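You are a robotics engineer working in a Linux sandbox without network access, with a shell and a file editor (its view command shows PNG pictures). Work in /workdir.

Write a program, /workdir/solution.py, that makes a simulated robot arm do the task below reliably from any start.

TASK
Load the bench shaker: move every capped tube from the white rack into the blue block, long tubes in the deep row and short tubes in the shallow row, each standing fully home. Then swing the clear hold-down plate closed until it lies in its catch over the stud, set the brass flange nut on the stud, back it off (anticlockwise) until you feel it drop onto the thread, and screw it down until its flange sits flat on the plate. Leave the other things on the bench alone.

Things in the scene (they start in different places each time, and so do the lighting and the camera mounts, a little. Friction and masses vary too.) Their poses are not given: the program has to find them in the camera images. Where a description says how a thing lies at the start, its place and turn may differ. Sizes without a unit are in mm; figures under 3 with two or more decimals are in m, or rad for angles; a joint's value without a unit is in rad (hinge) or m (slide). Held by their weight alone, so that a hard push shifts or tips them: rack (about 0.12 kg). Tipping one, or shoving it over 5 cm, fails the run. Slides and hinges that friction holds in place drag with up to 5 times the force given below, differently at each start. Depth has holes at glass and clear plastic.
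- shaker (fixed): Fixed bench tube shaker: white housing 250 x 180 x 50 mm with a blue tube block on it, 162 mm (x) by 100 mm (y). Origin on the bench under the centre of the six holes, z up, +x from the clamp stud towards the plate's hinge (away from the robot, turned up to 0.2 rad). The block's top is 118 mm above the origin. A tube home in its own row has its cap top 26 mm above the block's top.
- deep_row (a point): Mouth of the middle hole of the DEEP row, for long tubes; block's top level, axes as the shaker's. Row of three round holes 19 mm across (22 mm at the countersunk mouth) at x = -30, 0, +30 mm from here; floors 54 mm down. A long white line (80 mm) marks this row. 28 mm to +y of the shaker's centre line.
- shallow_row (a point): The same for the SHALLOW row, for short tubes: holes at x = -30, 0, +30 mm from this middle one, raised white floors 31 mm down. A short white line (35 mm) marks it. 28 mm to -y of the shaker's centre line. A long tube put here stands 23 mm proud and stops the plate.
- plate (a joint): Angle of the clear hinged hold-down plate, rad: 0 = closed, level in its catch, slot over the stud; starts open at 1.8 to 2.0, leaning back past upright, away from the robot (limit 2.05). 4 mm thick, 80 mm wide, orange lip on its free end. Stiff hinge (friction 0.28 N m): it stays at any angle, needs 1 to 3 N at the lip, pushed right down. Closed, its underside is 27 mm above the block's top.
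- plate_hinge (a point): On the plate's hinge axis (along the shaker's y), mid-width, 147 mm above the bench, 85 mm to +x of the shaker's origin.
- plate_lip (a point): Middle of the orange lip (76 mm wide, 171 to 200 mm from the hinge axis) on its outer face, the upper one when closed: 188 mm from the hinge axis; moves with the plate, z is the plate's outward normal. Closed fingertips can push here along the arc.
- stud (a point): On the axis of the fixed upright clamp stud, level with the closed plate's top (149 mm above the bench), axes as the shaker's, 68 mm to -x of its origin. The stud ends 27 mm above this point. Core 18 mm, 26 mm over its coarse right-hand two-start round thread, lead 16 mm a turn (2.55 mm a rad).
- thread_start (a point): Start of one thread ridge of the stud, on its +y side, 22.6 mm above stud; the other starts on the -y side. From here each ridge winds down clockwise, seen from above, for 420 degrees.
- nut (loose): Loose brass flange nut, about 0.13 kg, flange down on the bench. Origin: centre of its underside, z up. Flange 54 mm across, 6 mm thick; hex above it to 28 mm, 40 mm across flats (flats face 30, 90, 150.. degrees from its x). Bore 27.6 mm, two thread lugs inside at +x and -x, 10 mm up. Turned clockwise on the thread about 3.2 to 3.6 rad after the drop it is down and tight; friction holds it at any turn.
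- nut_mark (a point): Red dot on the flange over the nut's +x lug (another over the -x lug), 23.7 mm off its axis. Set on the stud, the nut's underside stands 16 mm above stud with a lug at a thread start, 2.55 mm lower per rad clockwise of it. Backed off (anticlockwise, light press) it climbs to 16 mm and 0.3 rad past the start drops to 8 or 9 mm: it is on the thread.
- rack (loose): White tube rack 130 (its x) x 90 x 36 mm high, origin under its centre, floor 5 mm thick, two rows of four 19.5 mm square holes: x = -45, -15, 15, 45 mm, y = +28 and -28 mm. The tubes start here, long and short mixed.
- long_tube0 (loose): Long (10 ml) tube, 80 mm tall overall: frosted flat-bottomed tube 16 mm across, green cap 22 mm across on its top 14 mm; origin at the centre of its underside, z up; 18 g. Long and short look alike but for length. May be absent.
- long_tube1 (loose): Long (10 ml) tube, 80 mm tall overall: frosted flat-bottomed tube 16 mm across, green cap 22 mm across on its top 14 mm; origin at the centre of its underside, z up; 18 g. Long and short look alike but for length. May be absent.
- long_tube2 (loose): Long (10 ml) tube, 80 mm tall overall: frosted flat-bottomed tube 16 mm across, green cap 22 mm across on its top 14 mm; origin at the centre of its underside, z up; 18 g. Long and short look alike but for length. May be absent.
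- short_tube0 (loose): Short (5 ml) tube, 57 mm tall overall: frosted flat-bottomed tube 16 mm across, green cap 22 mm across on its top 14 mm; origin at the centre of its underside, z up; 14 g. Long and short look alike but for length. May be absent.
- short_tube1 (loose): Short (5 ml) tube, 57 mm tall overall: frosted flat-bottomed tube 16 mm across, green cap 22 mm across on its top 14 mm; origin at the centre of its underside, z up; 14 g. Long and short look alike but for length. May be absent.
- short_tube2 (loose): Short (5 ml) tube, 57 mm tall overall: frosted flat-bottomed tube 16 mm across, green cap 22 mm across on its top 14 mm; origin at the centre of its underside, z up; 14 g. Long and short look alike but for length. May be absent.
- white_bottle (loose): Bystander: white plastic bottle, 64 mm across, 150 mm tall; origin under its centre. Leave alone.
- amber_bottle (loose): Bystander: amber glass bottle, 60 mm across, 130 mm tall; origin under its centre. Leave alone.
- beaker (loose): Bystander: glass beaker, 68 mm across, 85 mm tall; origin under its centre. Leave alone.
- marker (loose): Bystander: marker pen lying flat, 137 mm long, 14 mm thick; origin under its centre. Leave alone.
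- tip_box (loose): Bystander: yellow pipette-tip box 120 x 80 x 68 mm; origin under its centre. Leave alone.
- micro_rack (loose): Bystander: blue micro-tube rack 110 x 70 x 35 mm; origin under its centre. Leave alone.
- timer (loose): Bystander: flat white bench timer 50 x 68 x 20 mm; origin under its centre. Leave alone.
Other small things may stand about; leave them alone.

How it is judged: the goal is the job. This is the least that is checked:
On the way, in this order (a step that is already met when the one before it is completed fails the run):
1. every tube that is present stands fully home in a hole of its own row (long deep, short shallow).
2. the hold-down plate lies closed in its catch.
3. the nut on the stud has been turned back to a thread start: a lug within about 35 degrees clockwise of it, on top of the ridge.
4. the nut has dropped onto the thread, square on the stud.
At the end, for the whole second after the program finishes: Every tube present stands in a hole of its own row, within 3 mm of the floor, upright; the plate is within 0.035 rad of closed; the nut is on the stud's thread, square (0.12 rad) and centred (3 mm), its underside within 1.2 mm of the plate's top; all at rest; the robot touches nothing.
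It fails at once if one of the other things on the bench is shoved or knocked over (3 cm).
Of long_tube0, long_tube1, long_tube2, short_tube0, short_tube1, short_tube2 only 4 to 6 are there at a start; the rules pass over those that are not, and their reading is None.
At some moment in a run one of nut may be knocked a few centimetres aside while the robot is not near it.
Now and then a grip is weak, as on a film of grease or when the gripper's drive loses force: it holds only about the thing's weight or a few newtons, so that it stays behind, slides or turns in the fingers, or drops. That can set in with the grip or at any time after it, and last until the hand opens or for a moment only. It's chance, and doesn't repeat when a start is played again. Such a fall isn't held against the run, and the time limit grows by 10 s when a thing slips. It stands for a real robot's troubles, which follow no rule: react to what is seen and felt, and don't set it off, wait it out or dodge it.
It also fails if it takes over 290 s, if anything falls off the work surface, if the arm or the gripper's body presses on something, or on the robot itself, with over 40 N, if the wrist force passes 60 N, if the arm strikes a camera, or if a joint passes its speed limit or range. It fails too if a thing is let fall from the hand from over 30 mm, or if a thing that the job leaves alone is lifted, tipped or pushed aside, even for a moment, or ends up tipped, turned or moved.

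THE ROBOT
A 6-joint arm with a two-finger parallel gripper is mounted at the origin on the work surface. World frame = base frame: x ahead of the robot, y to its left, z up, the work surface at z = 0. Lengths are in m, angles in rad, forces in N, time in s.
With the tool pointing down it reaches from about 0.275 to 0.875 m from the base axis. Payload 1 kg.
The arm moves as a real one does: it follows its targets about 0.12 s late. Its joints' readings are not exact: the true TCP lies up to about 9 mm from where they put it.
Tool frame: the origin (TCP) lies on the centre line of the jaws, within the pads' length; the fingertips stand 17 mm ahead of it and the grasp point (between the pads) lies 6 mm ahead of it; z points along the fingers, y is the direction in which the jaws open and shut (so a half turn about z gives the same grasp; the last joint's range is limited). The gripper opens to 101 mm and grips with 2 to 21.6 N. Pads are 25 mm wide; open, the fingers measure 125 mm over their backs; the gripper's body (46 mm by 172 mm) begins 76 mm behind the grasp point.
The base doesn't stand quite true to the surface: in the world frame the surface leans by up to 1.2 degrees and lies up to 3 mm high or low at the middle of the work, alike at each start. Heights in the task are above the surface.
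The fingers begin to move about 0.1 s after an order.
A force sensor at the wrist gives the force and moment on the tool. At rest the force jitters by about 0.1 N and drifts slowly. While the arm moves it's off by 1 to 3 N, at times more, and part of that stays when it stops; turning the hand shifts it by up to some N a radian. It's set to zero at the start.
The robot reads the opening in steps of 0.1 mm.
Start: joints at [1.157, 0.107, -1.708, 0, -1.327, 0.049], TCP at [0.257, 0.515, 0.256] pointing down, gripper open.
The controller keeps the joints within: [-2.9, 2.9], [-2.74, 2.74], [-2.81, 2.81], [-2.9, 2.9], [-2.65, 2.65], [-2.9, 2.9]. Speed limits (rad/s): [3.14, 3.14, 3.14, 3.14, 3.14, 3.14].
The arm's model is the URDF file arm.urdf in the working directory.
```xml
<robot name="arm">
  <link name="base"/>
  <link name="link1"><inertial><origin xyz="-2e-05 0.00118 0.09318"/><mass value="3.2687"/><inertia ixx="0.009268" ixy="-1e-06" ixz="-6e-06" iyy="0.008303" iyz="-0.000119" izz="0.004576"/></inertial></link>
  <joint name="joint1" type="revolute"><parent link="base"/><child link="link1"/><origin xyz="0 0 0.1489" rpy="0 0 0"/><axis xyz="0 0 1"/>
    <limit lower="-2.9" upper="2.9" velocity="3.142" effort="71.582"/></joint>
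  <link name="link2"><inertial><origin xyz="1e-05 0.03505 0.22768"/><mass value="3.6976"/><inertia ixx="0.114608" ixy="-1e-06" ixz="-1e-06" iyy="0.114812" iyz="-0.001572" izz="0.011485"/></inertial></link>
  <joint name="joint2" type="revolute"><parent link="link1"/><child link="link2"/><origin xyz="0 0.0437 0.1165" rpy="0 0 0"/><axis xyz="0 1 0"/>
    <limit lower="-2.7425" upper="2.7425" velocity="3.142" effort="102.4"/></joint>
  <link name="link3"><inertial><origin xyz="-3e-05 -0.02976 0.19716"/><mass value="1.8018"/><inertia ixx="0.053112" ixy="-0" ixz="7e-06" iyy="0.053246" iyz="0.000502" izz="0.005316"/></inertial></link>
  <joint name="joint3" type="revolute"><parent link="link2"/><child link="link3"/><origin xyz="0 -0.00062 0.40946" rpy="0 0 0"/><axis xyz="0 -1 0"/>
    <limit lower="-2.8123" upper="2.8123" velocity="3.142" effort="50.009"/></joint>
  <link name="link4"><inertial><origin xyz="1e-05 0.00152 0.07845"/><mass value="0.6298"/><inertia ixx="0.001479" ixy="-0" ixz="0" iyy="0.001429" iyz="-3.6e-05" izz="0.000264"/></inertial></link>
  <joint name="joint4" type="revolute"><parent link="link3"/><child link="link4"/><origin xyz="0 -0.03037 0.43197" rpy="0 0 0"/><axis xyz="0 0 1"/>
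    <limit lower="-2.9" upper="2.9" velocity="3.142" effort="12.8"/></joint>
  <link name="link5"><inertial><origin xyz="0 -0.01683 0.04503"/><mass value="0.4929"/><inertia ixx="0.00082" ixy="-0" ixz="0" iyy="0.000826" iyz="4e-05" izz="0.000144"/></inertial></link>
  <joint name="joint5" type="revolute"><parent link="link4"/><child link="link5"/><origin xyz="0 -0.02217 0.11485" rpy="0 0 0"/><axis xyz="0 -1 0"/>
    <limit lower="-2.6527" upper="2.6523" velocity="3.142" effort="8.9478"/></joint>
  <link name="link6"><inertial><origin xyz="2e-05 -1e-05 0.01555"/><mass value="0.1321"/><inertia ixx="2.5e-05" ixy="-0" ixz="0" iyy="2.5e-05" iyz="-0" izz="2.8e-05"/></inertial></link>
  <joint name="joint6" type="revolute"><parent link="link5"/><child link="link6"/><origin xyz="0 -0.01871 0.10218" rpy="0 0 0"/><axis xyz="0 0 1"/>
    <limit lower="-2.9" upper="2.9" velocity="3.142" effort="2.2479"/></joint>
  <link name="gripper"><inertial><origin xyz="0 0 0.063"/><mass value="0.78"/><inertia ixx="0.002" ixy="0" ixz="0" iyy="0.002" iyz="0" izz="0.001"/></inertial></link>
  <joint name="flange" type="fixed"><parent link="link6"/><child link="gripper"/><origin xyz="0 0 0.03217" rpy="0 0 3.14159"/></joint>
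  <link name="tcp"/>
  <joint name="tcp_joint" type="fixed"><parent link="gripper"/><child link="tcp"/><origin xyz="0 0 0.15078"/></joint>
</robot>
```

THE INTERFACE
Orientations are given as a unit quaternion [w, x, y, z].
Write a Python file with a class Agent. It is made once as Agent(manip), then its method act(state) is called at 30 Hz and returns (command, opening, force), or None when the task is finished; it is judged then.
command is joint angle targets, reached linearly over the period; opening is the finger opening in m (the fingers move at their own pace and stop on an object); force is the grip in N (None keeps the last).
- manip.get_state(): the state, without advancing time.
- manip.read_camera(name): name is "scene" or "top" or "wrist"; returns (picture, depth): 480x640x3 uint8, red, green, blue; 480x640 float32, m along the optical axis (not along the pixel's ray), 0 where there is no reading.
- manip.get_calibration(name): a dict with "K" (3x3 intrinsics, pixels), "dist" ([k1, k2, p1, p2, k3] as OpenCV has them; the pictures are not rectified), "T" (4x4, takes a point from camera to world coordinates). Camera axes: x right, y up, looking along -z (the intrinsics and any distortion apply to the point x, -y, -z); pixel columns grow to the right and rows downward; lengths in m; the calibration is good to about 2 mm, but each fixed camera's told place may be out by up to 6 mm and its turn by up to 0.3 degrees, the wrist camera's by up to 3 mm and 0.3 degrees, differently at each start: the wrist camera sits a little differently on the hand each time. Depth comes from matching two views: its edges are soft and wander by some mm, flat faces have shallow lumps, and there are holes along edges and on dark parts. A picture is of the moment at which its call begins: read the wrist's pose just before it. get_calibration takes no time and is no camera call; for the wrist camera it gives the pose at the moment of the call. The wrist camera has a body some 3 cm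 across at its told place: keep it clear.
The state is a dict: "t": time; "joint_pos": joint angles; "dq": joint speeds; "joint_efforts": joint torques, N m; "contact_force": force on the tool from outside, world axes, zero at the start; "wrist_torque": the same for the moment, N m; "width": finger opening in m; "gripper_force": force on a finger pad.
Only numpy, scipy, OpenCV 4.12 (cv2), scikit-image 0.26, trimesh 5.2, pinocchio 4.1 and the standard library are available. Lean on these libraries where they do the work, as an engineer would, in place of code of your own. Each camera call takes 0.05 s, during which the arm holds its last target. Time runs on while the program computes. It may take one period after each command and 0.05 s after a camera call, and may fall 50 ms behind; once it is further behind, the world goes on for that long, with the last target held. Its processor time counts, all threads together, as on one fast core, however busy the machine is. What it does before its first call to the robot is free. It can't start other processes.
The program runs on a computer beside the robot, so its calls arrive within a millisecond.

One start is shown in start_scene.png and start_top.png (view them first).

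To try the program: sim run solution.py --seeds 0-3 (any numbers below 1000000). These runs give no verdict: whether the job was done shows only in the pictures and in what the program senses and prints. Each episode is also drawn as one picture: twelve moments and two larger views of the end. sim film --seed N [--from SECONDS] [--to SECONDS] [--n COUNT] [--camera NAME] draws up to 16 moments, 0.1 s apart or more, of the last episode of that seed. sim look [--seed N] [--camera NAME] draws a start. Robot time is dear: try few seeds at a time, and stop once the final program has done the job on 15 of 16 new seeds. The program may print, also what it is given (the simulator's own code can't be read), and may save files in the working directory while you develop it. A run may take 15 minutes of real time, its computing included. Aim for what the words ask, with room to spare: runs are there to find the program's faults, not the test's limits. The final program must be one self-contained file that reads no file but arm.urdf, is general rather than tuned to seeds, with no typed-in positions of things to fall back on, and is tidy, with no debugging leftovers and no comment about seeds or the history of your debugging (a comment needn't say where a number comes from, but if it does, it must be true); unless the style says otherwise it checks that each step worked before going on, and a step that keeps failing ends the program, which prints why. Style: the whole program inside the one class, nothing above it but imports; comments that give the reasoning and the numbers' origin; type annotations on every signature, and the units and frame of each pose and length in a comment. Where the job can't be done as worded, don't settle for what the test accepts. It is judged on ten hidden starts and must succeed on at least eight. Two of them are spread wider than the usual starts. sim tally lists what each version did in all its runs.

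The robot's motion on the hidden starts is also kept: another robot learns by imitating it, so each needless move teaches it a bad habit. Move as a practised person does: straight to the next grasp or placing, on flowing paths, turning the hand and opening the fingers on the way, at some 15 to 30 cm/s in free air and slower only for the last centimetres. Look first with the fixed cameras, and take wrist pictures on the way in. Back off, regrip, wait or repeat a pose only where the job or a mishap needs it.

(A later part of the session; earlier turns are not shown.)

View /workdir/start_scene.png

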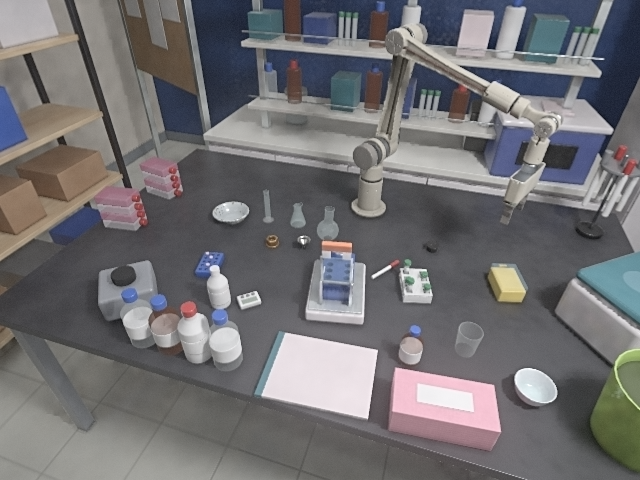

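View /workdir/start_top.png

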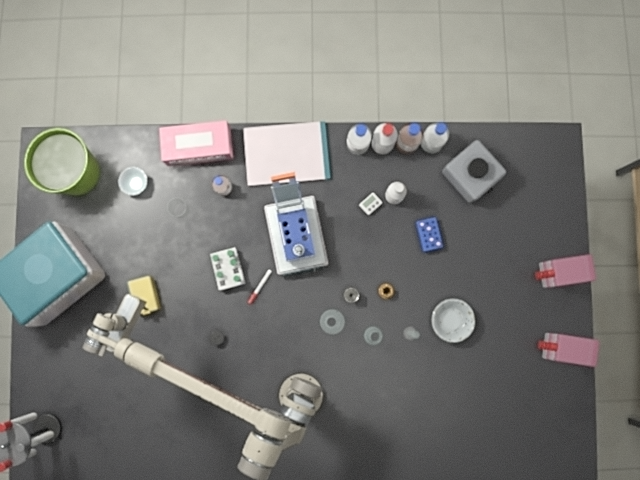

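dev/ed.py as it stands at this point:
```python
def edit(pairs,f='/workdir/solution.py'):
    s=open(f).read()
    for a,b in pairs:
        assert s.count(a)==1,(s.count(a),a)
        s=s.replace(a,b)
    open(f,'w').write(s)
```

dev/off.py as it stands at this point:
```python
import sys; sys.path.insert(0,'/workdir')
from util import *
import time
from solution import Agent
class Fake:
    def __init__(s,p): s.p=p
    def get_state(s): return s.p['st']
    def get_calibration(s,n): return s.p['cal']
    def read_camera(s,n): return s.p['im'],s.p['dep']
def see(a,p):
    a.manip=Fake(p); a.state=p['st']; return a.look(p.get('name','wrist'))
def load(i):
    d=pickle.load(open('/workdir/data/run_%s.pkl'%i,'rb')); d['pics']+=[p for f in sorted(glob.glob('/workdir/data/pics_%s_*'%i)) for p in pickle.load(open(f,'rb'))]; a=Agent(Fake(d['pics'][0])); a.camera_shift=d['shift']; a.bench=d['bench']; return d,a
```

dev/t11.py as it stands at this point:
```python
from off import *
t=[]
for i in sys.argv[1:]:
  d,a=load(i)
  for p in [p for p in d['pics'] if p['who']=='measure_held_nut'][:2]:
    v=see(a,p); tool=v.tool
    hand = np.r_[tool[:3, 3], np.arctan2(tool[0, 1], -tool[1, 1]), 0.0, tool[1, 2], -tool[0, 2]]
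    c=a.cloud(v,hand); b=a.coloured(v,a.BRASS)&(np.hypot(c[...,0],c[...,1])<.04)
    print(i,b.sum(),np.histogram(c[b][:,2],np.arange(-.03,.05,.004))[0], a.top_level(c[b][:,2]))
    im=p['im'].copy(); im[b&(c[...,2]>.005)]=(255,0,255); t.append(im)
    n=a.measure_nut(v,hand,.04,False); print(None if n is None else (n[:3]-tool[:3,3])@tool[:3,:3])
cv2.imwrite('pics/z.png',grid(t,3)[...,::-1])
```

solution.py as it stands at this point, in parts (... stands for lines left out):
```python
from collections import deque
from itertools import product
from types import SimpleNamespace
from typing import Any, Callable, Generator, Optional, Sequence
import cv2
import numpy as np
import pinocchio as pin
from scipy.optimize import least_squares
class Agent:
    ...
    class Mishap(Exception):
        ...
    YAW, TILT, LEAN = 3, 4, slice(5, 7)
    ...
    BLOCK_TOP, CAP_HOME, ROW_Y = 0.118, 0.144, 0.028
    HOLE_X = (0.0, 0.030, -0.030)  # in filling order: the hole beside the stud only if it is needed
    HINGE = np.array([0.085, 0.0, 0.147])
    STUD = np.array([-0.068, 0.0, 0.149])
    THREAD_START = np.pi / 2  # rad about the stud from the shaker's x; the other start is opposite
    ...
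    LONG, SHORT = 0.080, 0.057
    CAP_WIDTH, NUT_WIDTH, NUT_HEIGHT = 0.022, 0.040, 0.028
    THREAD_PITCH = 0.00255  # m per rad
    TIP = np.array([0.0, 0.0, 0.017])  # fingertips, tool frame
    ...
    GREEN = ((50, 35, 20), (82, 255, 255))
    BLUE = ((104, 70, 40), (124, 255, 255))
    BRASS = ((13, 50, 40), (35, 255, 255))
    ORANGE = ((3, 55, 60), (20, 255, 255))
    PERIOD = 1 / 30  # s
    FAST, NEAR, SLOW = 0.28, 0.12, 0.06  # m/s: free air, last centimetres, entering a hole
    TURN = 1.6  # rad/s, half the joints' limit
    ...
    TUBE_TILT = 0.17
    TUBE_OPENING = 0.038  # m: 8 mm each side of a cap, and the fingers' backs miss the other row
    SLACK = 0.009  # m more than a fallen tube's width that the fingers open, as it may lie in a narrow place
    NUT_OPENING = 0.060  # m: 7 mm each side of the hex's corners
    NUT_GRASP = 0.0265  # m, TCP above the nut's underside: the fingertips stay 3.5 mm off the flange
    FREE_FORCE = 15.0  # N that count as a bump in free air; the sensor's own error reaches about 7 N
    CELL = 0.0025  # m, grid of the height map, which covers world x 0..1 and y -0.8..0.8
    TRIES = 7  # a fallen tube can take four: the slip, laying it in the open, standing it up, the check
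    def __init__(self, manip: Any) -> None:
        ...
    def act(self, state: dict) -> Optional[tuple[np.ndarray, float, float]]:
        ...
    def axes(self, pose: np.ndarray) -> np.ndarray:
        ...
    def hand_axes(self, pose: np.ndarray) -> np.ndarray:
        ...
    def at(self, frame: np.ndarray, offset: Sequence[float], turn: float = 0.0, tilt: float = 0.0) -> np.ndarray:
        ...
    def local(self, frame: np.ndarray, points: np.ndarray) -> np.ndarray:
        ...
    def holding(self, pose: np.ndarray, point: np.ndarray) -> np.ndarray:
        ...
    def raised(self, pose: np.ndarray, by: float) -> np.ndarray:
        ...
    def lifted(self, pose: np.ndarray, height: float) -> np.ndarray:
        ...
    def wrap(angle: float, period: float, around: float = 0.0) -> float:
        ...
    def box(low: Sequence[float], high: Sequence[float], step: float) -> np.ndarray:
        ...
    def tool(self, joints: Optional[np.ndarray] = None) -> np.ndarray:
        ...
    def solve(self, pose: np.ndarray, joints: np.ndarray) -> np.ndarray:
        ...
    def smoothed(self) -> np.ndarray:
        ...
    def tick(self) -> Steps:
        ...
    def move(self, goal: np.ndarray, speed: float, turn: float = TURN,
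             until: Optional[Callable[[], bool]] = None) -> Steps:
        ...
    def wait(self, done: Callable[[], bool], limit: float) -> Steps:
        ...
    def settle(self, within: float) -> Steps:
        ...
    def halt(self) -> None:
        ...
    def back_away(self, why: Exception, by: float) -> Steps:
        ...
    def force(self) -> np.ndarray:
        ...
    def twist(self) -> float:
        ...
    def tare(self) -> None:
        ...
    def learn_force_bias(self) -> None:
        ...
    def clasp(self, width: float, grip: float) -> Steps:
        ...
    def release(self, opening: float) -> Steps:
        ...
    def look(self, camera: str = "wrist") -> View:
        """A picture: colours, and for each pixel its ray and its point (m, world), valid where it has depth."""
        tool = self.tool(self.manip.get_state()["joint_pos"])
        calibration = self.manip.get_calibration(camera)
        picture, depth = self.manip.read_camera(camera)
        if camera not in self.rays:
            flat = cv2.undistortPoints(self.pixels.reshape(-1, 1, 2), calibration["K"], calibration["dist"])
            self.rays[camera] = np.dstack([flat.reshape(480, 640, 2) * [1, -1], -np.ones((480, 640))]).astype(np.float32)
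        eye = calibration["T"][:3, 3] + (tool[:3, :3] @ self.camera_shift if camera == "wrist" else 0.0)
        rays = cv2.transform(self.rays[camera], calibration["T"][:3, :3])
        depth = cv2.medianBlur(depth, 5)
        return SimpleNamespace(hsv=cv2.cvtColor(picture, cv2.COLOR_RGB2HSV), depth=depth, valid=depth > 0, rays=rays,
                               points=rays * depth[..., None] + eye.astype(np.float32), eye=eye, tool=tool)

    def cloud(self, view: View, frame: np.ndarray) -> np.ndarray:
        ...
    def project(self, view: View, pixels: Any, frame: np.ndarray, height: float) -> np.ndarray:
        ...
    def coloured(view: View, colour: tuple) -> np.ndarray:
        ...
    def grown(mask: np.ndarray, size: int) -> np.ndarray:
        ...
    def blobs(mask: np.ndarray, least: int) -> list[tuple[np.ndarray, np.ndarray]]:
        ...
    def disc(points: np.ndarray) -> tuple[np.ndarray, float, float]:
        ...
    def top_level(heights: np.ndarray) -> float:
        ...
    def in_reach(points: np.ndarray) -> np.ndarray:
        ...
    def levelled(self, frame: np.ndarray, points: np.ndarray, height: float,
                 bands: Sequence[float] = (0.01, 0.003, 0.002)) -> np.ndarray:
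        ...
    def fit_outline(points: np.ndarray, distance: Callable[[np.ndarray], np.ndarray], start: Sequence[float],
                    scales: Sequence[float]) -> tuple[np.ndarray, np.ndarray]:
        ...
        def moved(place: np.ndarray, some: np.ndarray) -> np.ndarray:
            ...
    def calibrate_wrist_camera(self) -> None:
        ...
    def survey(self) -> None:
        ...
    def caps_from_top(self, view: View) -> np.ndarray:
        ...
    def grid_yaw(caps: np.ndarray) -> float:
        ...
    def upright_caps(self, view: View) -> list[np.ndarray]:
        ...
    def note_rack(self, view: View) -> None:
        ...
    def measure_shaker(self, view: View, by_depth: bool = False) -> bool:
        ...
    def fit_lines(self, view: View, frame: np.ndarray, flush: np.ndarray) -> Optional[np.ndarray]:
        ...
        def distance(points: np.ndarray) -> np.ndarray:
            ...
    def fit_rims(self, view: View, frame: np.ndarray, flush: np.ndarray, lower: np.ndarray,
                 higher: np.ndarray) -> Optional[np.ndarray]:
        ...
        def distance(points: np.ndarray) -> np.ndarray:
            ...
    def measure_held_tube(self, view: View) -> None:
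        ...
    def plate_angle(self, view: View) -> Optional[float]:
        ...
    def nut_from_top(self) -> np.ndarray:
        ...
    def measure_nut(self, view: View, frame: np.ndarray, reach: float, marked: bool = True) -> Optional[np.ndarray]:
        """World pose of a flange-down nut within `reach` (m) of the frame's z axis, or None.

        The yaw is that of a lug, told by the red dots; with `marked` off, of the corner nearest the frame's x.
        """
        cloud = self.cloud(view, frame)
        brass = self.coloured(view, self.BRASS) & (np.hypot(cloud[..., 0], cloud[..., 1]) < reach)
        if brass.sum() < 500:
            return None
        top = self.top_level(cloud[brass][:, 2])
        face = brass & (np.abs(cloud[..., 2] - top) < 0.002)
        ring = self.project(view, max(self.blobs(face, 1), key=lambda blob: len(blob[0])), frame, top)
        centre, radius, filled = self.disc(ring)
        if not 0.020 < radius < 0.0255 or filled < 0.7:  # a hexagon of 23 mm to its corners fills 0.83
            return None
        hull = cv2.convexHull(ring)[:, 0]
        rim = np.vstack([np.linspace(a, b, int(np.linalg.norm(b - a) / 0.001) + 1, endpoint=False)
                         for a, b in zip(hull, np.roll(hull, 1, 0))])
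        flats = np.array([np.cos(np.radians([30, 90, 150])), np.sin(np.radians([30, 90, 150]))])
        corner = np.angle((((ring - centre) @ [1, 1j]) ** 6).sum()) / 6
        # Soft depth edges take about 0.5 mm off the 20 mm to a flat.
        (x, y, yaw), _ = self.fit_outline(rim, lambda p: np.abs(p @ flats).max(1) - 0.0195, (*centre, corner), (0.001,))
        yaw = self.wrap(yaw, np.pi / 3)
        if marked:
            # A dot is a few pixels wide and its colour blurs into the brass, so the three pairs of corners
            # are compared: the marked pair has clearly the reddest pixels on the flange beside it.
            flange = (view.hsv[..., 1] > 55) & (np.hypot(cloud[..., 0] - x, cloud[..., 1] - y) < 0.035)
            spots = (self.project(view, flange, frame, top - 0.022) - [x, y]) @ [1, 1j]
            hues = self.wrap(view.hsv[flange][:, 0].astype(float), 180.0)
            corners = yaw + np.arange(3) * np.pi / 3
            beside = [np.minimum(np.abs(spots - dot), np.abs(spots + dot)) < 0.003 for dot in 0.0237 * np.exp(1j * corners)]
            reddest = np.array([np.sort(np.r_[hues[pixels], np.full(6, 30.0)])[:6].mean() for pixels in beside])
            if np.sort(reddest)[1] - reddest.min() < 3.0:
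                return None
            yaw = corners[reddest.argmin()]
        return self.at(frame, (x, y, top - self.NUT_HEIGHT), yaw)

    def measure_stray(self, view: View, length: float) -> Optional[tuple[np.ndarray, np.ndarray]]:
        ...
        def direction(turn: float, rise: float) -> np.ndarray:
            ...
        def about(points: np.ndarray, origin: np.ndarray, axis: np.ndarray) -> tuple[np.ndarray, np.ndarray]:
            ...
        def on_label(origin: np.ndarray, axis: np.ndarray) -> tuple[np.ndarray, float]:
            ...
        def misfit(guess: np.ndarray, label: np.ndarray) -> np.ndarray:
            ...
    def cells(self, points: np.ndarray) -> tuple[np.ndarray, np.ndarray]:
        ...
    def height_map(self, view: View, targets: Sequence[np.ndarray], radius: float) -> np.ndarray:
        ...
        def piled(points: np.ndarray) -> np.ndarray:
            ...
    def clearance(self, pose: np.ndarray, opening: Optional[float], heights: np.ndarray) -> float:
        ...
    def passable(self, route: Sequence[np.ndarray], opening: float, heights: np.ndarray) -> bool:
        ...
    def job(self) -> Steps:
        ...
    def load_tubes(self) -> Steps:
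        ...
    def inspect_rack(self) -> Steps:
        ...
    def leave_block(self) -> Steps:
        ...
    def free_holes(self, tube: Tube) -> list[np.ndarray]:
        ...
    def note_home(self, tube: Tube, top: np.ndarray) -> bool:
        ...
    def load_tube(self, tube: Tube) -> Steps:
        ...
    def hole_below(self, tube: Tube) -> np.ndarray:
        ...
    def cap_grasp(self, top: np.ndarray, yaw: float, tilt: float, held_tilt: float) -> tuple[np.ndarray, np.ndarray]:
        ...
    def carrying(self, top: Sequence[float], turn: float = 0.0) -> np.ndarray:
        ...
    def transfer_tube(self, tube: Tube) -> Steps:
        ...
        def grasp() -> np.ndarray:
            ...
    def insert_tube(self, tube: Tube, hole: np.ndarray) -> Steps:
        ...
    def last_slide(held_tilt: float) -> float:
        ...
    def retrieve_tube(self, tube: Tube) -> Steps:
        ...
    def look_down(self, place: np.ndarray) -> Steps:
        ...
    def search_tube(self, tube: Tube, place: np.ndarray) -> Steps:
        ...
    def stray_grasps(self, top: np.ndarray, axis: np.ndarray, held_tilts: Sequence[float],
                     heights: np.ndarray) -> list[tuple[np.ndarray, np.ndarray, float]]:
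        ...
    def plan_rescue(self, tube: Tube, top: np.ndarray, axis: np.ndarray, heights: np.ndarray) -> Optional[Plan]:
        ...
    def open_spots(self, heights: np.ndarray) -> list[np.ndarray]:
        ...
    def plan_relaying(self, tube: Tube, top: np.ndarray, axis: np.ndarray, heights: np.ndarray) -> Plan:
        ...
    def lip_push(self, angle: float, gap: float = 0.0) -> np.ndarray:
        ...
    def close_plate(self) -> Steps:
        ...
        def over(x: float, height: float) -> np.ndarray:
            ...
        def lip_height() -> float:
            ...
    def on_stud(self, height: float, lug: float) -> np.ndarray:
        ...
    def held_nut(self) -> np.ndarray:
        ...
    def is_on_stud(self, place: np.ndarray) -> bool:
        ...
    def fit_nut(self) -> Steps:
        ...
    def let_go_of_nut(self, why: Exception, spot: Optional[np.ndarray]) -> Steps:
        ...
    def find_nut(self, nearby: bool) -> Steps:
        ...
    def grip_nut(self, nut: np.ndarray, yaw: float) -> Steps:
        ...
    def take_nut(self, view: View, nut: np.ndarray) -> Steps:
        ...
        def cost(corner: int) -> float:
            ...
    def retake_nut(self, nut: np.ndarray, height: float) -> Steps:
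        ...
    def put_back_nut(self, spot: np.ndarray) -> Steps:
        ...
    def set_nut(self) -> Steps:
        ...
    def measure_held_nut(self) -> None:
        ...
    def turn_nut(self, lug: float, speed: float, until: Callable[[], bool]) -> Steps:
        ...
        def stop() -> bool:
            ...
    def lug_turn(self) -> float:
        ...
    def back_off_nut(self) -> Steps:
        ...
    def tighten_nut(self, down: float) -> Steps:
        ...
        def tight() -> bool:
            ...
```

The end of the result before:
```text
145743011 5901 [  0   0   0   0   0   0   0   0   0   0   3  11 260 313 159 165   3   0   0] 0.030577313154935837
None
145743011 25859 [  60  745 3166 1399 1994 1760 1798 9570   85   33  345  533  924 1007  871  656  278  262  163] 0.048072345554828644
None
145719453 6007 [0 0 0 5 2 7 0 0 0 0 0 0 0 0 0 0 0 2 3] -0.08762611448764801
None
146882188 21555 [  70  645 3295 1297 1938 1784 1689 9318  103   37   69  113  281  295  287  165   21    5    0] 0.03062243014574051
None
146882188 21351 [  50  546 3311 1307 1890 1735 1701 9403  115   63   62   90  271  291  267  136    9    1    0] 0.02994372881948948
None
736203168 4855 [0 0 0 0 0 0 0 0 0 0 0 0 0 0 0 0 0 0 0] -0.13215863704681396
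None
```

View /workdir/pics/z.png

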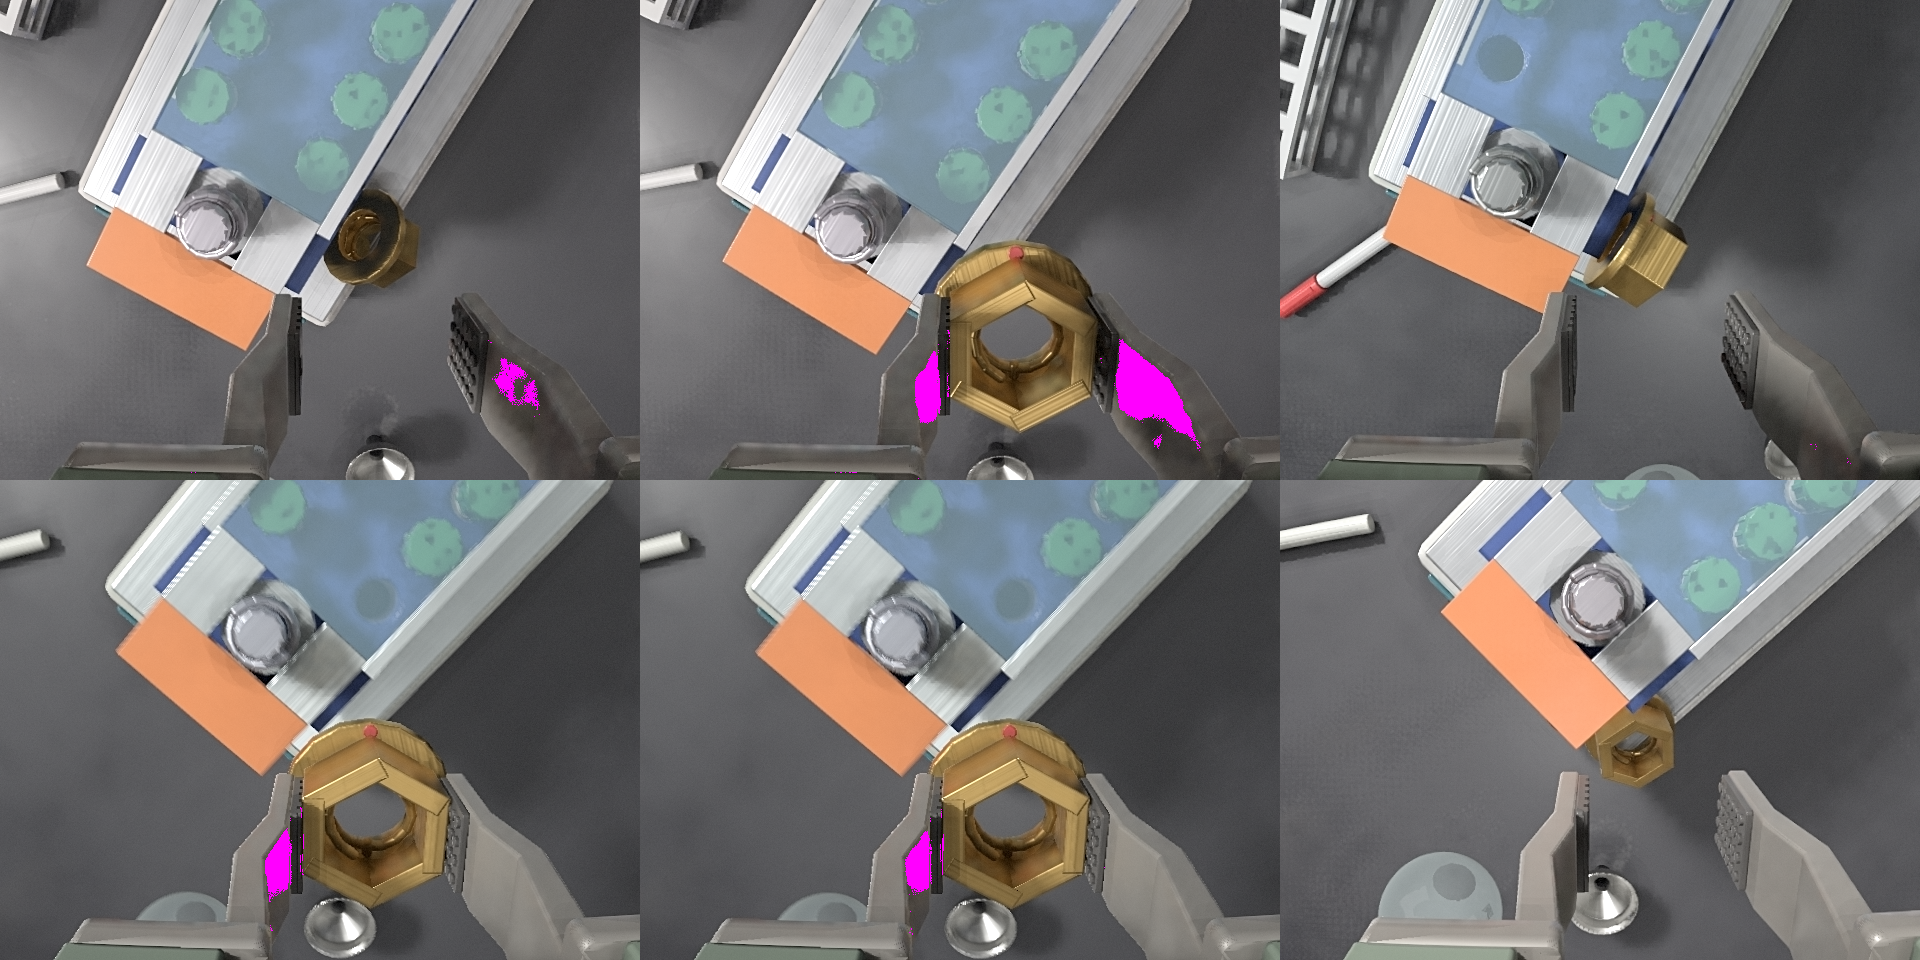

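```bash
cd /workdir/dev; cat > e7.py <<'E'
from ed import edit
edit([
('''        tool = self.tool(self.manip.get_state()["joint_pos"])
        calibration''','''        state = self.manip.get_state()
        tool = self.tool(state["joint_pos"])
        calibration'''),
('''eye=eye, tool=tool)''','''eye=eye, tool=tool,
                               width=state["width"])'''),
('''        if brass.sum() < 500:
            return None
        top =''','''        x, y, z = ((view.points[brass] - view.tool[:3, 3]) @ view.tool[:3, :3]).T
        on_finger = (np.abs(x) < 0.016) & (np.abs(y) > view.width / 2) & (z < 0.019)  # they mirror the brass
        brass[brass] = ~on_finger & (z > -0.006)  # a held nut's top is at -1.5 mm
        if brass.sum() < 500:
            return None
        top ='''),
])
E
python3 e7.py; cd ..; python3 dev/t11.py 145743011 145719453 146882188 736203168
cat > dev/t12.py <<'E'
from off import *
t=[]
for i in sys.argv[1:]:
  d,a=load(i)
  P=[p for p in d['pics'] if p['name']=='top']; print([(round(p['st']['t'],1),p['who']) for p in P])
  t+=[P[0]['im'],P[-1]['im'],np.clip(3*cv2.absdiff(P[0]['im'],P[-1]['im']).astype(int),0,255).astype(np.uint8)]
cv2.imwrite('pics/z.png',grid(t,3)[...,::-1])
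E
python3 dev/t12.py 145743011 145719453 146882188
```

View /workdir/pics/z.png

```text
145743011 5901 [  0   0   0   0   0   0   0   0   0   0   3  11 260 313 159 165   3   0   0] 0.030577313154935837
None
145743011 25859 [  60  745 3166 1399 1994 1760 1798 9570   85   33  345  533  924 1007  871  656  278  262  163] 0.048072345554828644
[-0.0005 -0.0001  0.0273]
145719453 6007 [0 0 0 5 2 7 0 0 0 0 0 0 0 0 0 0 0 2 3] -0.08762611448764801
None
146882188 21555 [  70  645 3295 1297 1938 1784 1689 9318  103   37   69  113  281  295  287  165   21    5    0] 0.03062243014574051
[ 0.0005 -0.0001  0.0273]
146882188 21351 [  50  546 3311 1307 1890 1735 1701 9403  115   63   62   90  271  291  267  136    9    1    0] 0.02994372881948948
[ 0.0006 -0.0001  0.0271]
736203168 4855 [0 0 0 0 0 0 0 0 0 0 0 0 0 0 0 0 0 0 0] -0.13215863704681396
None
[(0.1, 'survey'), (32.6, 'load_tubes'), (37.9, 'nut_from_top'), (44.0, 'nut_from_top'), (73.5, 'nut_from_top')]
[(0.1, 'survey'), (29.8, 'load_tubes'), (34.6, 'nut_from_top'), (41.7, 'nut_from_top'), (45.7, 'nut_from_top'), (49.6, 'nut_from_top'), (53.5, 'nut_from_top'), (57.5, 'nut_from_top')]
[(0.1, 'survey'), (29.1, 'load_tubes'), (34.2, 'nut_from_top'), (40.4, 'nut_from_top')]
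```

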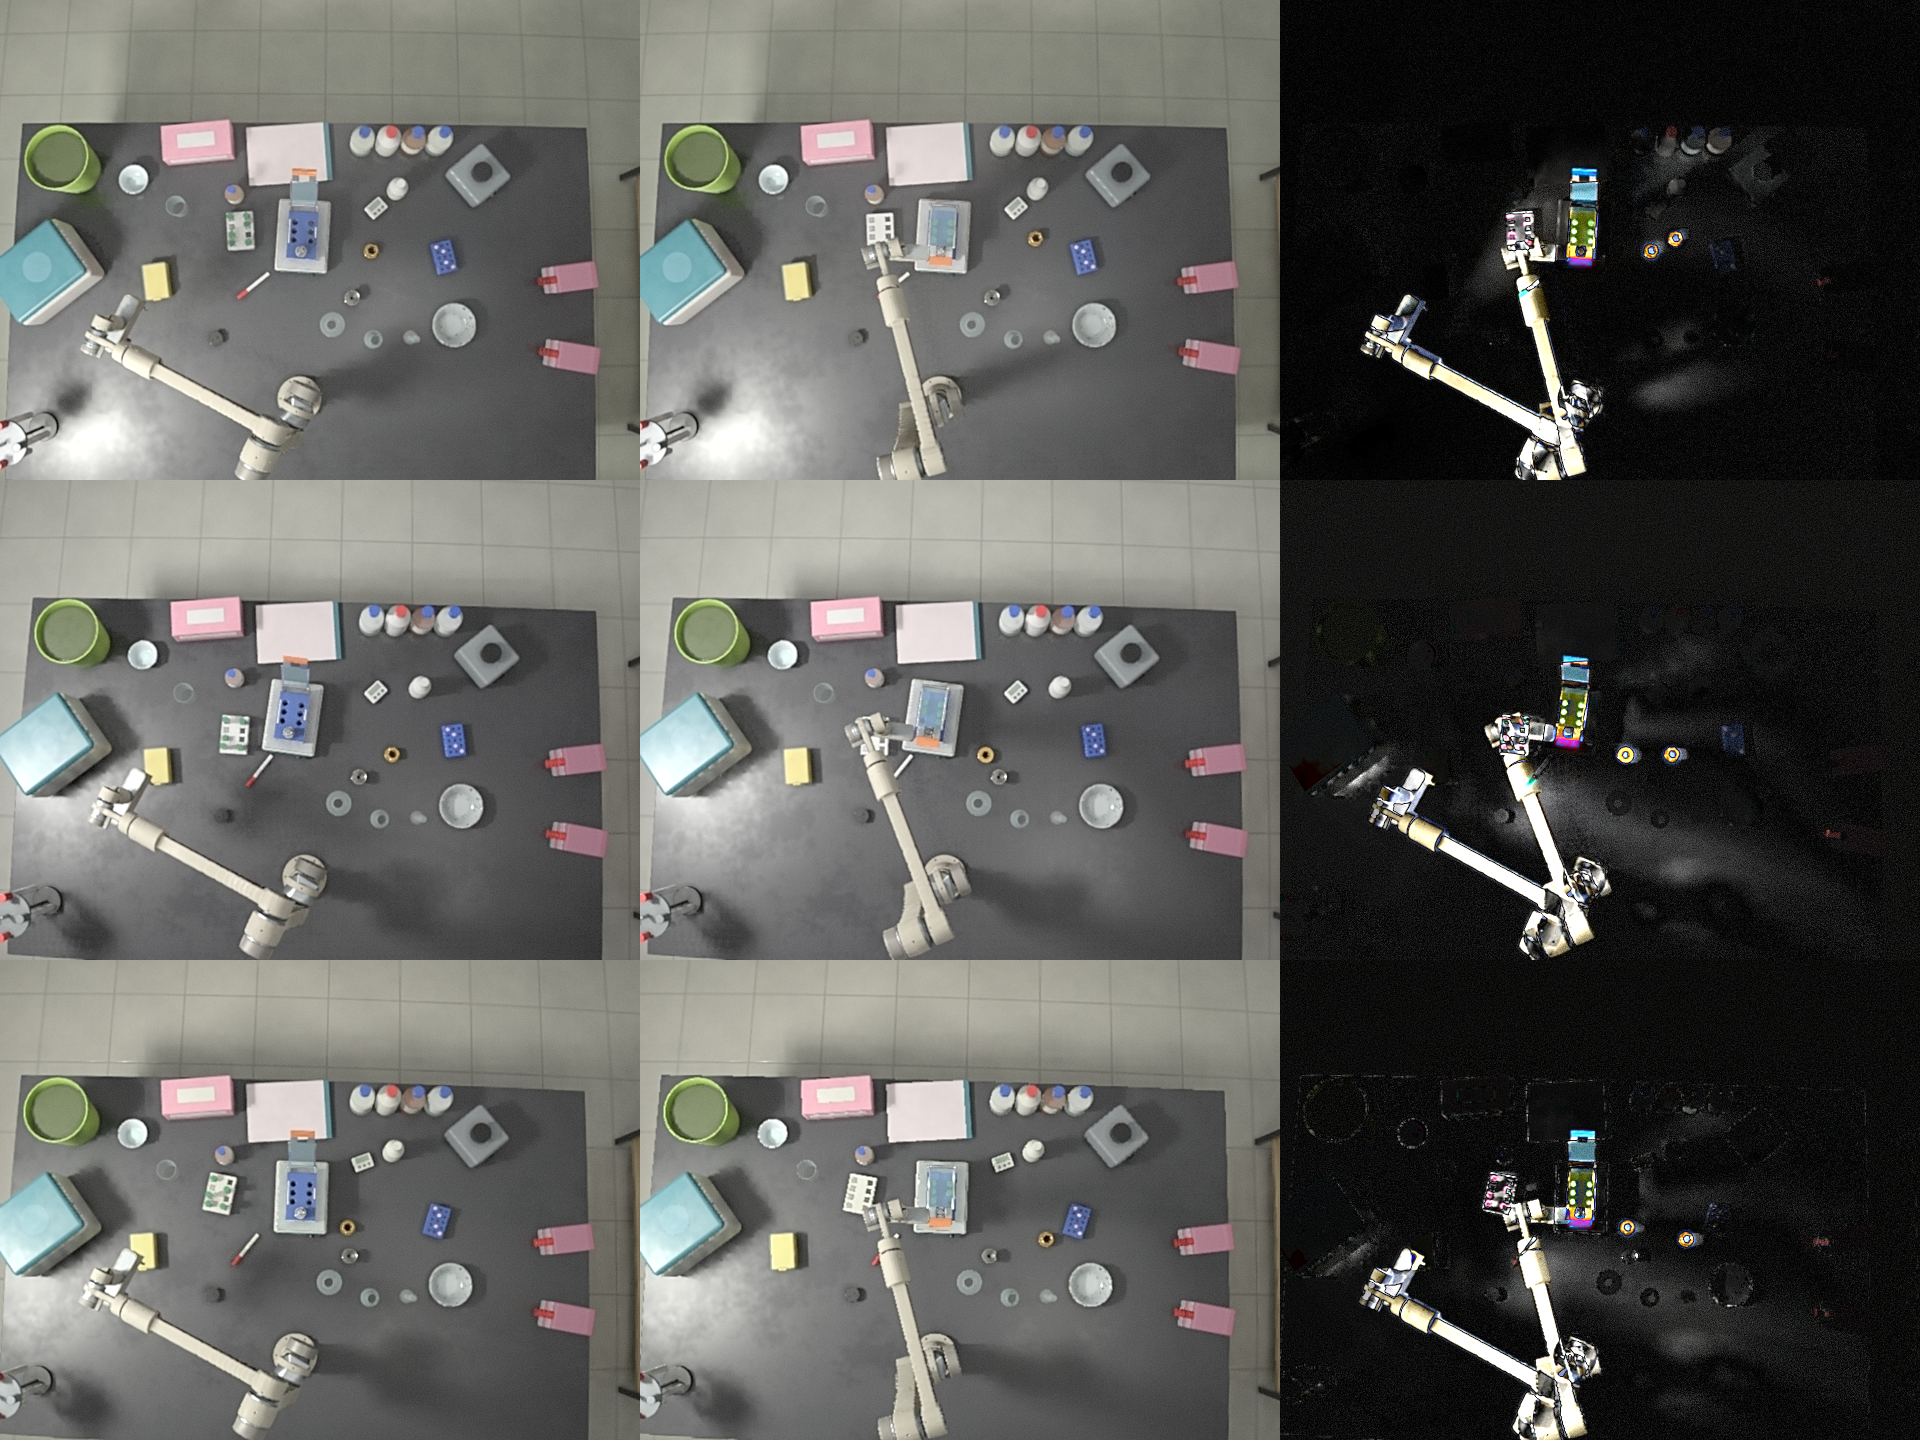

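```bash
cd /workdir; cat > dev/t12.py <<'E'
from off import *
t=[]
for i in sys.argv[1:]:
  d,a=load(i)
  P=[p for p in d['pics'] if p['name']=='top']; 
  z=lambda im: cv2.resize(im[170:310,160:300],None,fx=4,fy=4,interpolation=cv2.INTER_CUBIC)
  t+=[z(P[0]['im']),z(P[2]['im']),z(np.clip(128+(P[0]['im'].astype(int)-P[2]['im']),0,255).astype(np.uint8))]
  # caps by wrist
  for p in d['pics']:
    if p['who'] in('inspect_rack','transfer_tube'):
      a.rack=p['rack']; print(i,p['who'],round(p['st']['t'],1),[np.round(c*1e3,1).tolist() for c in sorted(a.upright_caps(see(a,p)),key=lambda c:c[0]+3*c[1])])
cv2.imwrite('pics/z.png',grid(t,3)[...,::-1])
E
python3 dev/t12.py 145743011 145719453 146882188
```

View /workdir/pics/z.png

```text
145743011 inspect_rack 1.8 [[539.6, 183.1, 64.7], [598.0, 186.1, 89.2], [627.2, 188.9, 90.0], [536.3, 238.0, 64.8], [566.2, 239.7, 65.6], [624.1, 243.7, 90.2]]
145743011 transfer_tube 2.5 [[540.4, 181.9, 64.3], [599.2, 185.6, 88.9], [629.1, 186.9, 89.7], [566.9, 238.7, 65.3], [625.5, 242.5, 89.8]]
145743011 transfer_tube 7.8 [[538.6, 182.1, 64.5], [626.8, 186.3, 89.9], [536.1, 237.4, 64.6], [565.5, 238.9, 65.4], [624.0, 241.6, 90.0]]
145743011 transfer_tube 12.8 [[626.8, 185.5, 89.5], [624.5, 241.2, 89.7]]
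145743011 transfer_tube 17.8 [[564.7, 239.7, 64.8], [623.8, 241.3, 89.4]]
145743011 transfer_tube 23.2 [[533.0, 239.1, 64.3], [562.7, 239.9, 65.1]]
145743011 transfer_tube 28.8 [[561.6, 239.7, 64.9]]
145719453 inspect_rack 1.4 [[440.5, 232.8, 62.0], [529.9, 229.5, 64.2], [443.1, 288.5, 85.4], [473.2, 287.2, 62.9], [531.8, 284.7, 87.5]]
145719453 transfer_tube 1.9 [[441.4, 233.2, 62.0], [530.3, 228.7, 64.2], [443.1, 288.4, 85.3], [473.6, 286.9, 62.9], [532.3, 283.8, 87.5]]
145719453 transfer_tube 7.3 [[531.5, 228.0, 64.0], [533.2, 283.4, 87.2]]
145719453 transfer_tube 12.7 [[440.5, 232.2, 62.1], [472.9, 286.1, 63.0], [531.1, 283.5, 87.5]]
145719453 transfer_tube 18.2 [[472.7, 286.2, 62.5], [531.5, 283.3, 87.1]]
145719453 transfer_tube 23.7 [[471.2, 286.4, 62.6]]
145719453 transfer_tube 25.9 [[469.4, 285.2, 62.6]]
146882188 inspect_rack 1.5 [[508.6, 260.6, 86.9], [566.7, 249.6, 88.4], [519.4, 314.8, 64.2], [547.7, 308.9, 88.2], [606.5, 298.5, 66.6]]
146882188 transfer_tube 2.1 [[567.6, 249.5, 88.1], [520.0, 315.0, 64.0], [548.5, 309.3, 87.7], [607.5, 298.3, 66.3]]
146882188 transfer_tube 7.8 [[508.9, 258.4, 86.5], [568.0, 248.1, 88.0], [607.3, 297.2, 66.2]]
146882188 transfer_tube 13.1 [[507.9, 258.6, 86.9], [518.8, 312.9, 64.1], [606.5, 297.1, 66.5]]
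146882188 transfer_tube 18.8 [[606.4, 297.6, 65.7]]
146882188 transfer_tube 24.9 [[516.9, 313.5, 63.9]]
```

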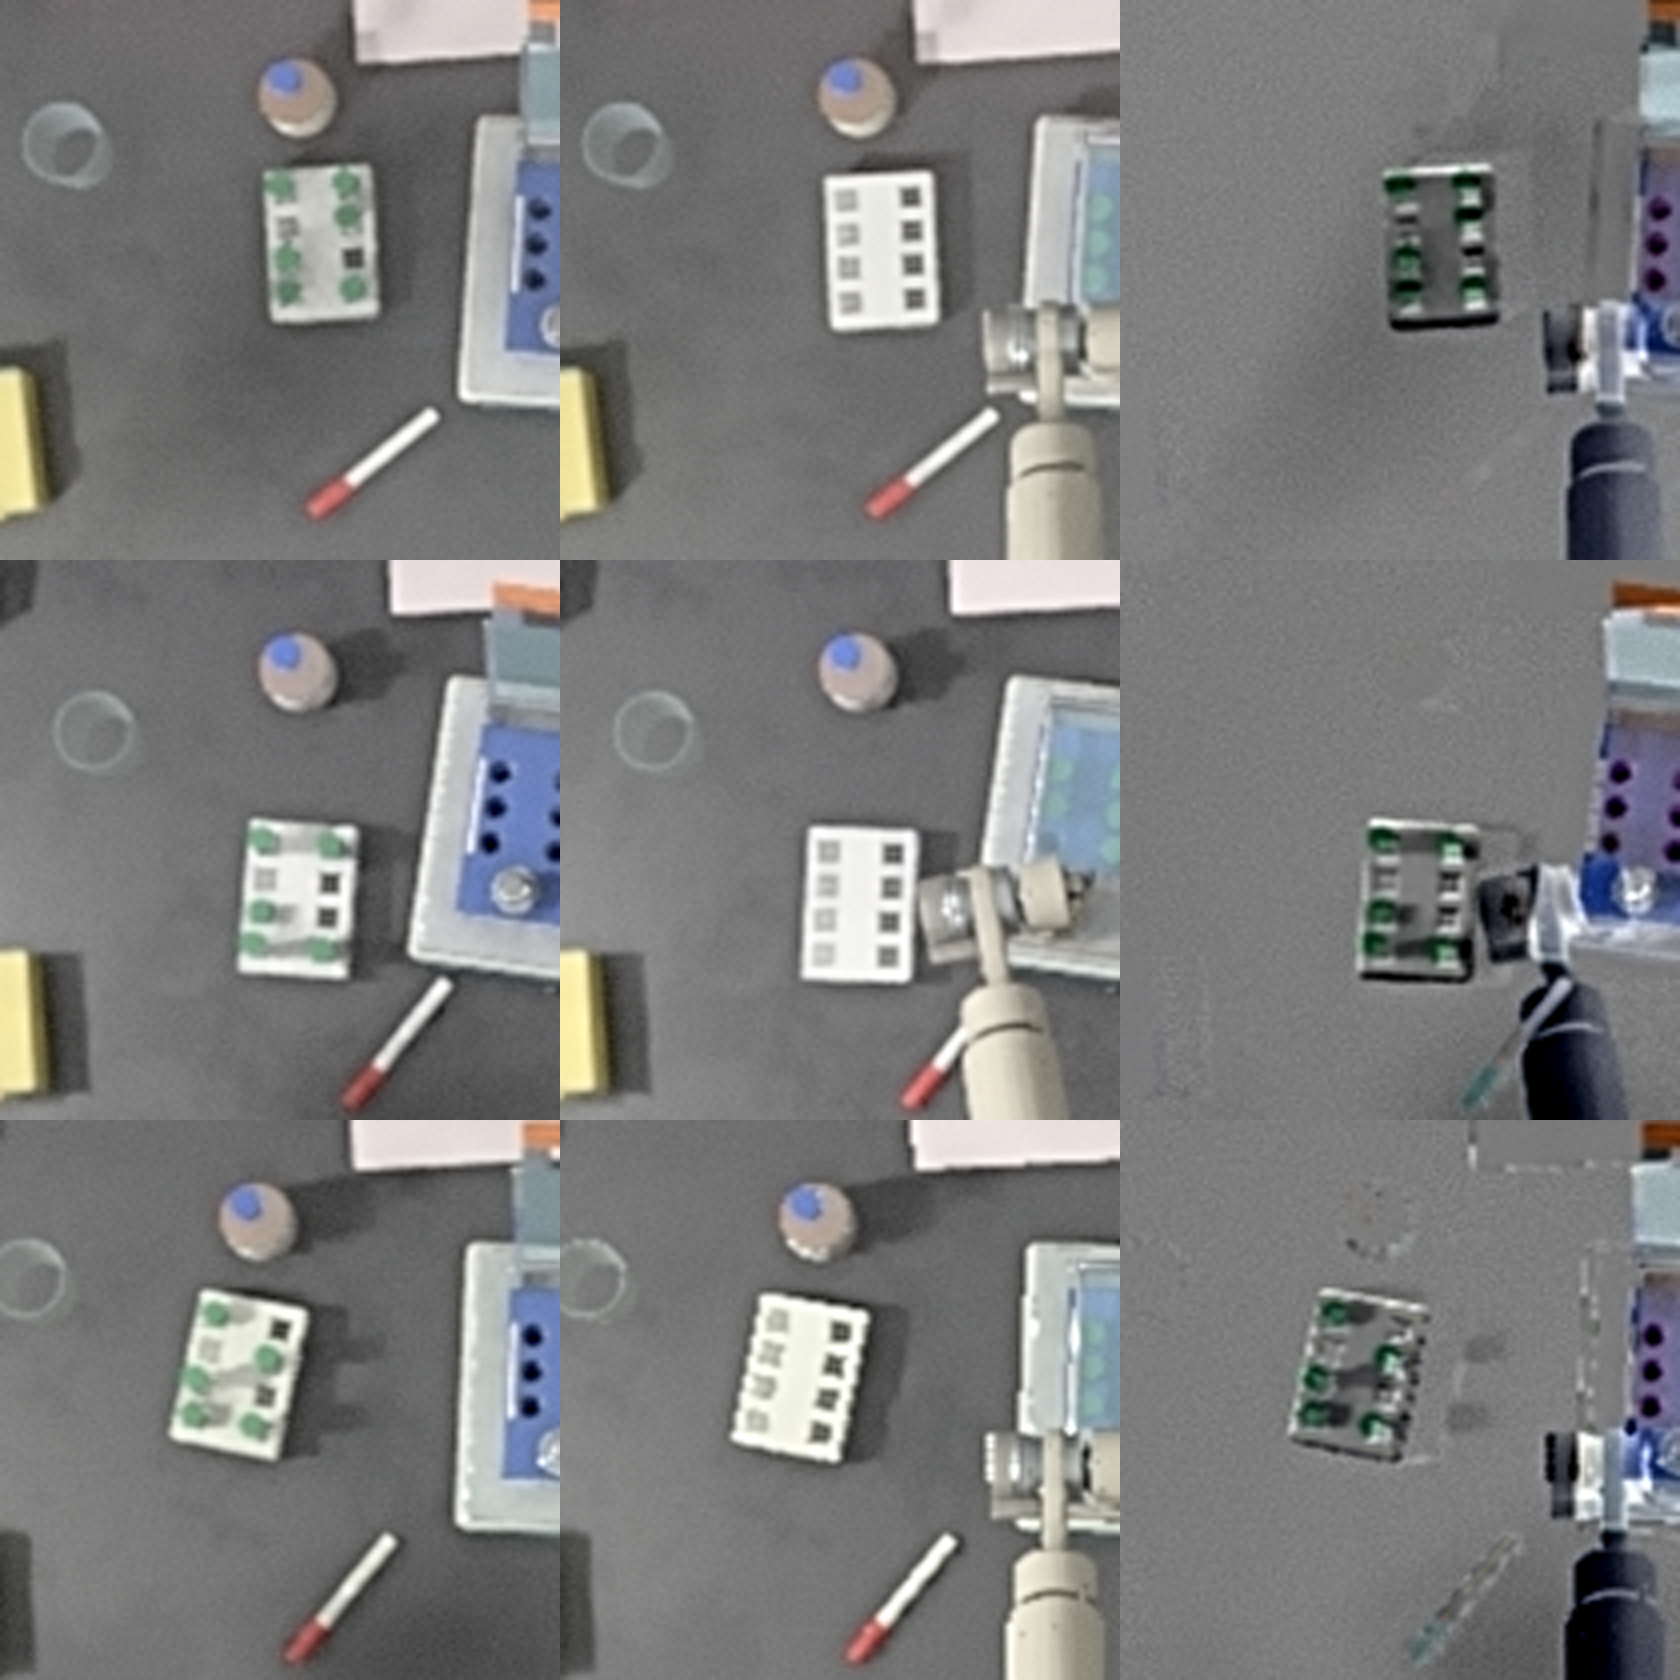

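```bash
cd /workdir; cat > dev/t13.py <<'E'
from off import *
d,a=load(sys.argv[1]); L=d['log']
rack=[p['rack'] for p in d['pics']][3]; print(rack)
n=0
for k in range(1,len(L)):
  if 'clasp' in L[k-1]['ph'] and 'clasp' not in L[k]['ph'] and 'transfer' in L[k]['ph']:
    n+=1
    if n not in (2,5): continue
    o=L[k]['lead'][:3]
    for j in range(k-14,k+24,2):
      l=L[j]; R=a.axes(rack); 
      print('%.2f'%l['st']['t'],np.round((l['T'][:3,3]-o)@R*1e3,1),'cmd',np.round((a.tool(l['cmd'])[:3,3]-o)@R*1e3,1),'pitch %.3f'%np.arcsin((l['T'][:3,2]@R)[0]),np.round(l['st']['contact_force']-L[k-14]['st']['contact_force'],1),'%.1f'%(l['st']['width']*1e3))
    print()
for p in d['pics']:
  if p['who']=='insert_tube': print(round(p['st']['t'],1),np.round(p['held'][0]*1e3,1),round(p['held'][1],3))
E
python3 dev/t13.py 145743011
```

```text
[ 0.576   0.2069  0.0039  0.06    0.      0.0042 -0.026 ]
8.03 [ 4.   0.6 27.3] cmd [ 0.9 -0.1  8.2] pitch 0.175 [0. 0. 0.] 38.0
8.10 [ 2.2  0.1 18. ] cmd [ 0.5 -0.1  2.1] pitch 0.171 [-0.8 -0.3 -0.5] 38.0
8.17 [ 0.7 -0.4  9.4] cmd [ 0.2 -0.  -1.9] pitch 0.169 [-0.2  0.4 -0.3] 38.0
8.23 [ 0.  -0.6  2.9] cmd [ 0.  -0.  -3.6] pitch 0.168 [ 0.1  0.3 -0.9] 38.0
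8.30 [-0.3 -0.6 -1.4] cmd [ 0. -0. -4.] pitch 0.168 [-0.5  0.2 -1. ] 38.0
8.37 [-0.4 -0.6 -3.5] cmd [-0. -0. -4.] pitch 0.168 [-0.6  0.2 -0.3] 36.4
8.43 [ 0.  -0.3 -3.8] cmd [-0. -0. -4.] pitch 0.170 [-0.2  0.6 -0.2] 29.2
8.50 [ 0.6 -0.  -3.4] cmd [ 0.  0. -4.] pitch 0.171 [-0.3  0.6 -0.2] 21.3
8.57 [ 0.5  0.  -3.5] cmd [-0.   0.  -3.4] pitch 0.171 [-0.6  0.7  1.5] 21.2
8.63 [ 0.5  0.1 -3.5] cmd [-0.  -0.  -1.1] pitch 0.171 [-0.4  0.3  0.4] 21.2
8.70 [ 0.2 -0.  -3.4] cmd [-0.  -0.   3.8] pitch 0.170 [ 0.1  0.5 -0. ] 21.2
8.77 [-1.2 -0.6 -2.5] cmd [-0.  -0.  12.2] pitch 0.167 [-0.6  0.3 -0.8] 21.2
8.83 [-1.8 -0.8  1.2] cmd [-0.  -0.  24.5] pitch 0.166 [ 0.3  0.4 -1.2] 21.2
8.90 [-2.3 -1.   8.8] cmd [-0.  -0.  40.2] pitch 0.164 [-0.5  0.2 -1.4] 21.2
8.97 [-2.1 -0.8 20.7] cmd [-0. -0. 58.] pitch 0.165 [ 0.3  0.6 -1.3] 21.2
9.03 [-1.7 -0.6 36. ] cmd [-0.  -0.  76.6] pitch 0.166 [ 0.1  0.3 -0.2] 21.2
9.10 [-1.2 -0.5 53.5] cmd [ 0.1 -0.4 94.8] pitch 0.167 [-0.3  0.7 -0.8] 21.2
9.17 [-0.8 -0.3 72.3] cmd [  0.9  -3.2 110.8] pitch 0.169 [-0.6  0.3  0.3] 21.2
9.23 [-0.2 -0.3 90.9] cmd [  3.1 -10.5 123.1] pitch 0.171 [-0.4 -0.7 -0.2] 21.2

23.48 [ 4.2 -1.3 23.3] cmd [ 1.2 -0.8  5.3] pitch 0.173 [0. 0. 0.] 38.0
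23.55 [ 2.3 -1.7 13.9] cmd [ 0.5 -0.3  0.1] pitch 0.170 [-0.2 -0.7  0. ] 38.0
23.62 [ 0.9 -1.5  6.2] cmd [ 0.2 -0.1 -2.8] pitch 0.168 [ 0.2 -0.8 -1.3] 38.0
23.68 [ 0.2 -1.1  0.7] cmd [ 0.  -0.  -3.9] pitch 0.168 [-0.1 -0.6 -0.6] 38.0
23.75 [-0.3 -0.7 -2.6] cmd [ 0. -0. -4.] pitch 0.168 [-0.3 -0.7 -1.2] 38.0
23.82 [-0.3 -0.4 -3.8] cmd [ 0. -0. -4.] pitch 0.169 [-0.3 -0.3 -0.7] 36.4
23.88 [ 0.3 -0.  -3.6] cmd [ 0.  0. -4.] pitch 0.170 [-0.2 -0.2 -0.6] 29.2
23.95 [ 0.6  0.2 -3.3] cmd [ 0.  0. -4.] pitch 0.171 [-0.  -0.3 -0.7] 21.3
24.02 [ 0.6  0.3 -3.3] cmd [-0.  -0.  -3.4] pitch 0.171 [ 0.1 -0.4 -0.6] 21.2
24.08 [ 0.6  0.3 -3.3] cmd [-0.  -0.  -1.1] pitch 0.171 [ 0.  -0.5 -0.4] 21.2
24.15 [ 0.3  0.1 -3.3] cmd [-0.  -0.   3.8] pitch 0.171 [ 0.3 -0.4 -0.8] 21.2
24.22 [-1.2 -0.7 -2.6] cmd [-0.  -0.  12.2] pitch 0.167 [-0.4 -0.9 -1.5] 21.2
24.28 [-2.  -1.1  1. ] cmd [-0.  -0.  24.5] pitch 0.165 [ 0.4 -0.9 -1.8] 21.2
24.35 [-2.4 -1.3  8.6] cmd [-0.  -0.  40.2] pitch 0.164 [ 0.  -0.4 -1.5] 21.2
24.42 [-2.2 -1.1 20.5] cmd [-0. -0. 58.] pitch 0.165 [-0.5 -0.2 -1.9] 21.2
24.48 [-1.6 -0.8 35.9] cmd [-0.  -0.  76.6] pitch 0.166 [ 0.1 -0.5 -2.1] 21.2
24.55 [-1.1 -0.5 53.6] cmd [ 0.2 -0.4 94.7] pitch 0.168 [-0.4 -0.4 -0.6] 21.2
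24.62 [-0.7 -0.3 72.3] cmd [  1.2  -3.2 110.4] pitch 0.169 [-0.3  1.2 -0.1] 21.2
24.68 [-0.1 -0.3 90.9] cmd [  4.  -10.5 121.9] pitch 0.171 [-0.6  0.6 -1.2] 21.2

4.5 [-0.3  0.   1.9] 0.17
5.0 [-1.  -0.2  3. ] 0.171
6.3 [-1.  -0.2  3. ] 0.171
10.0 [-0.3  0.   1.9] 0.17
11.3 [-1.3  0.   2.6] 0.169
14.8 [-0.3  0.   1.9] 0.17
16.4 [-1.7 -0.1  2.9] 0.167
20.1 [-0.3  0.   1.9] 0.17
21.6 [-1.7  0.   2.6] 0.17
25.7 [-0.3  0.   1.9] 0.17
27.0 [-1.7  0.1  2.6] 0.176
31.2 [-0.3  0.   1.9] 0.17
32.6 [-1.5  0.2  2.4] 0.168
```

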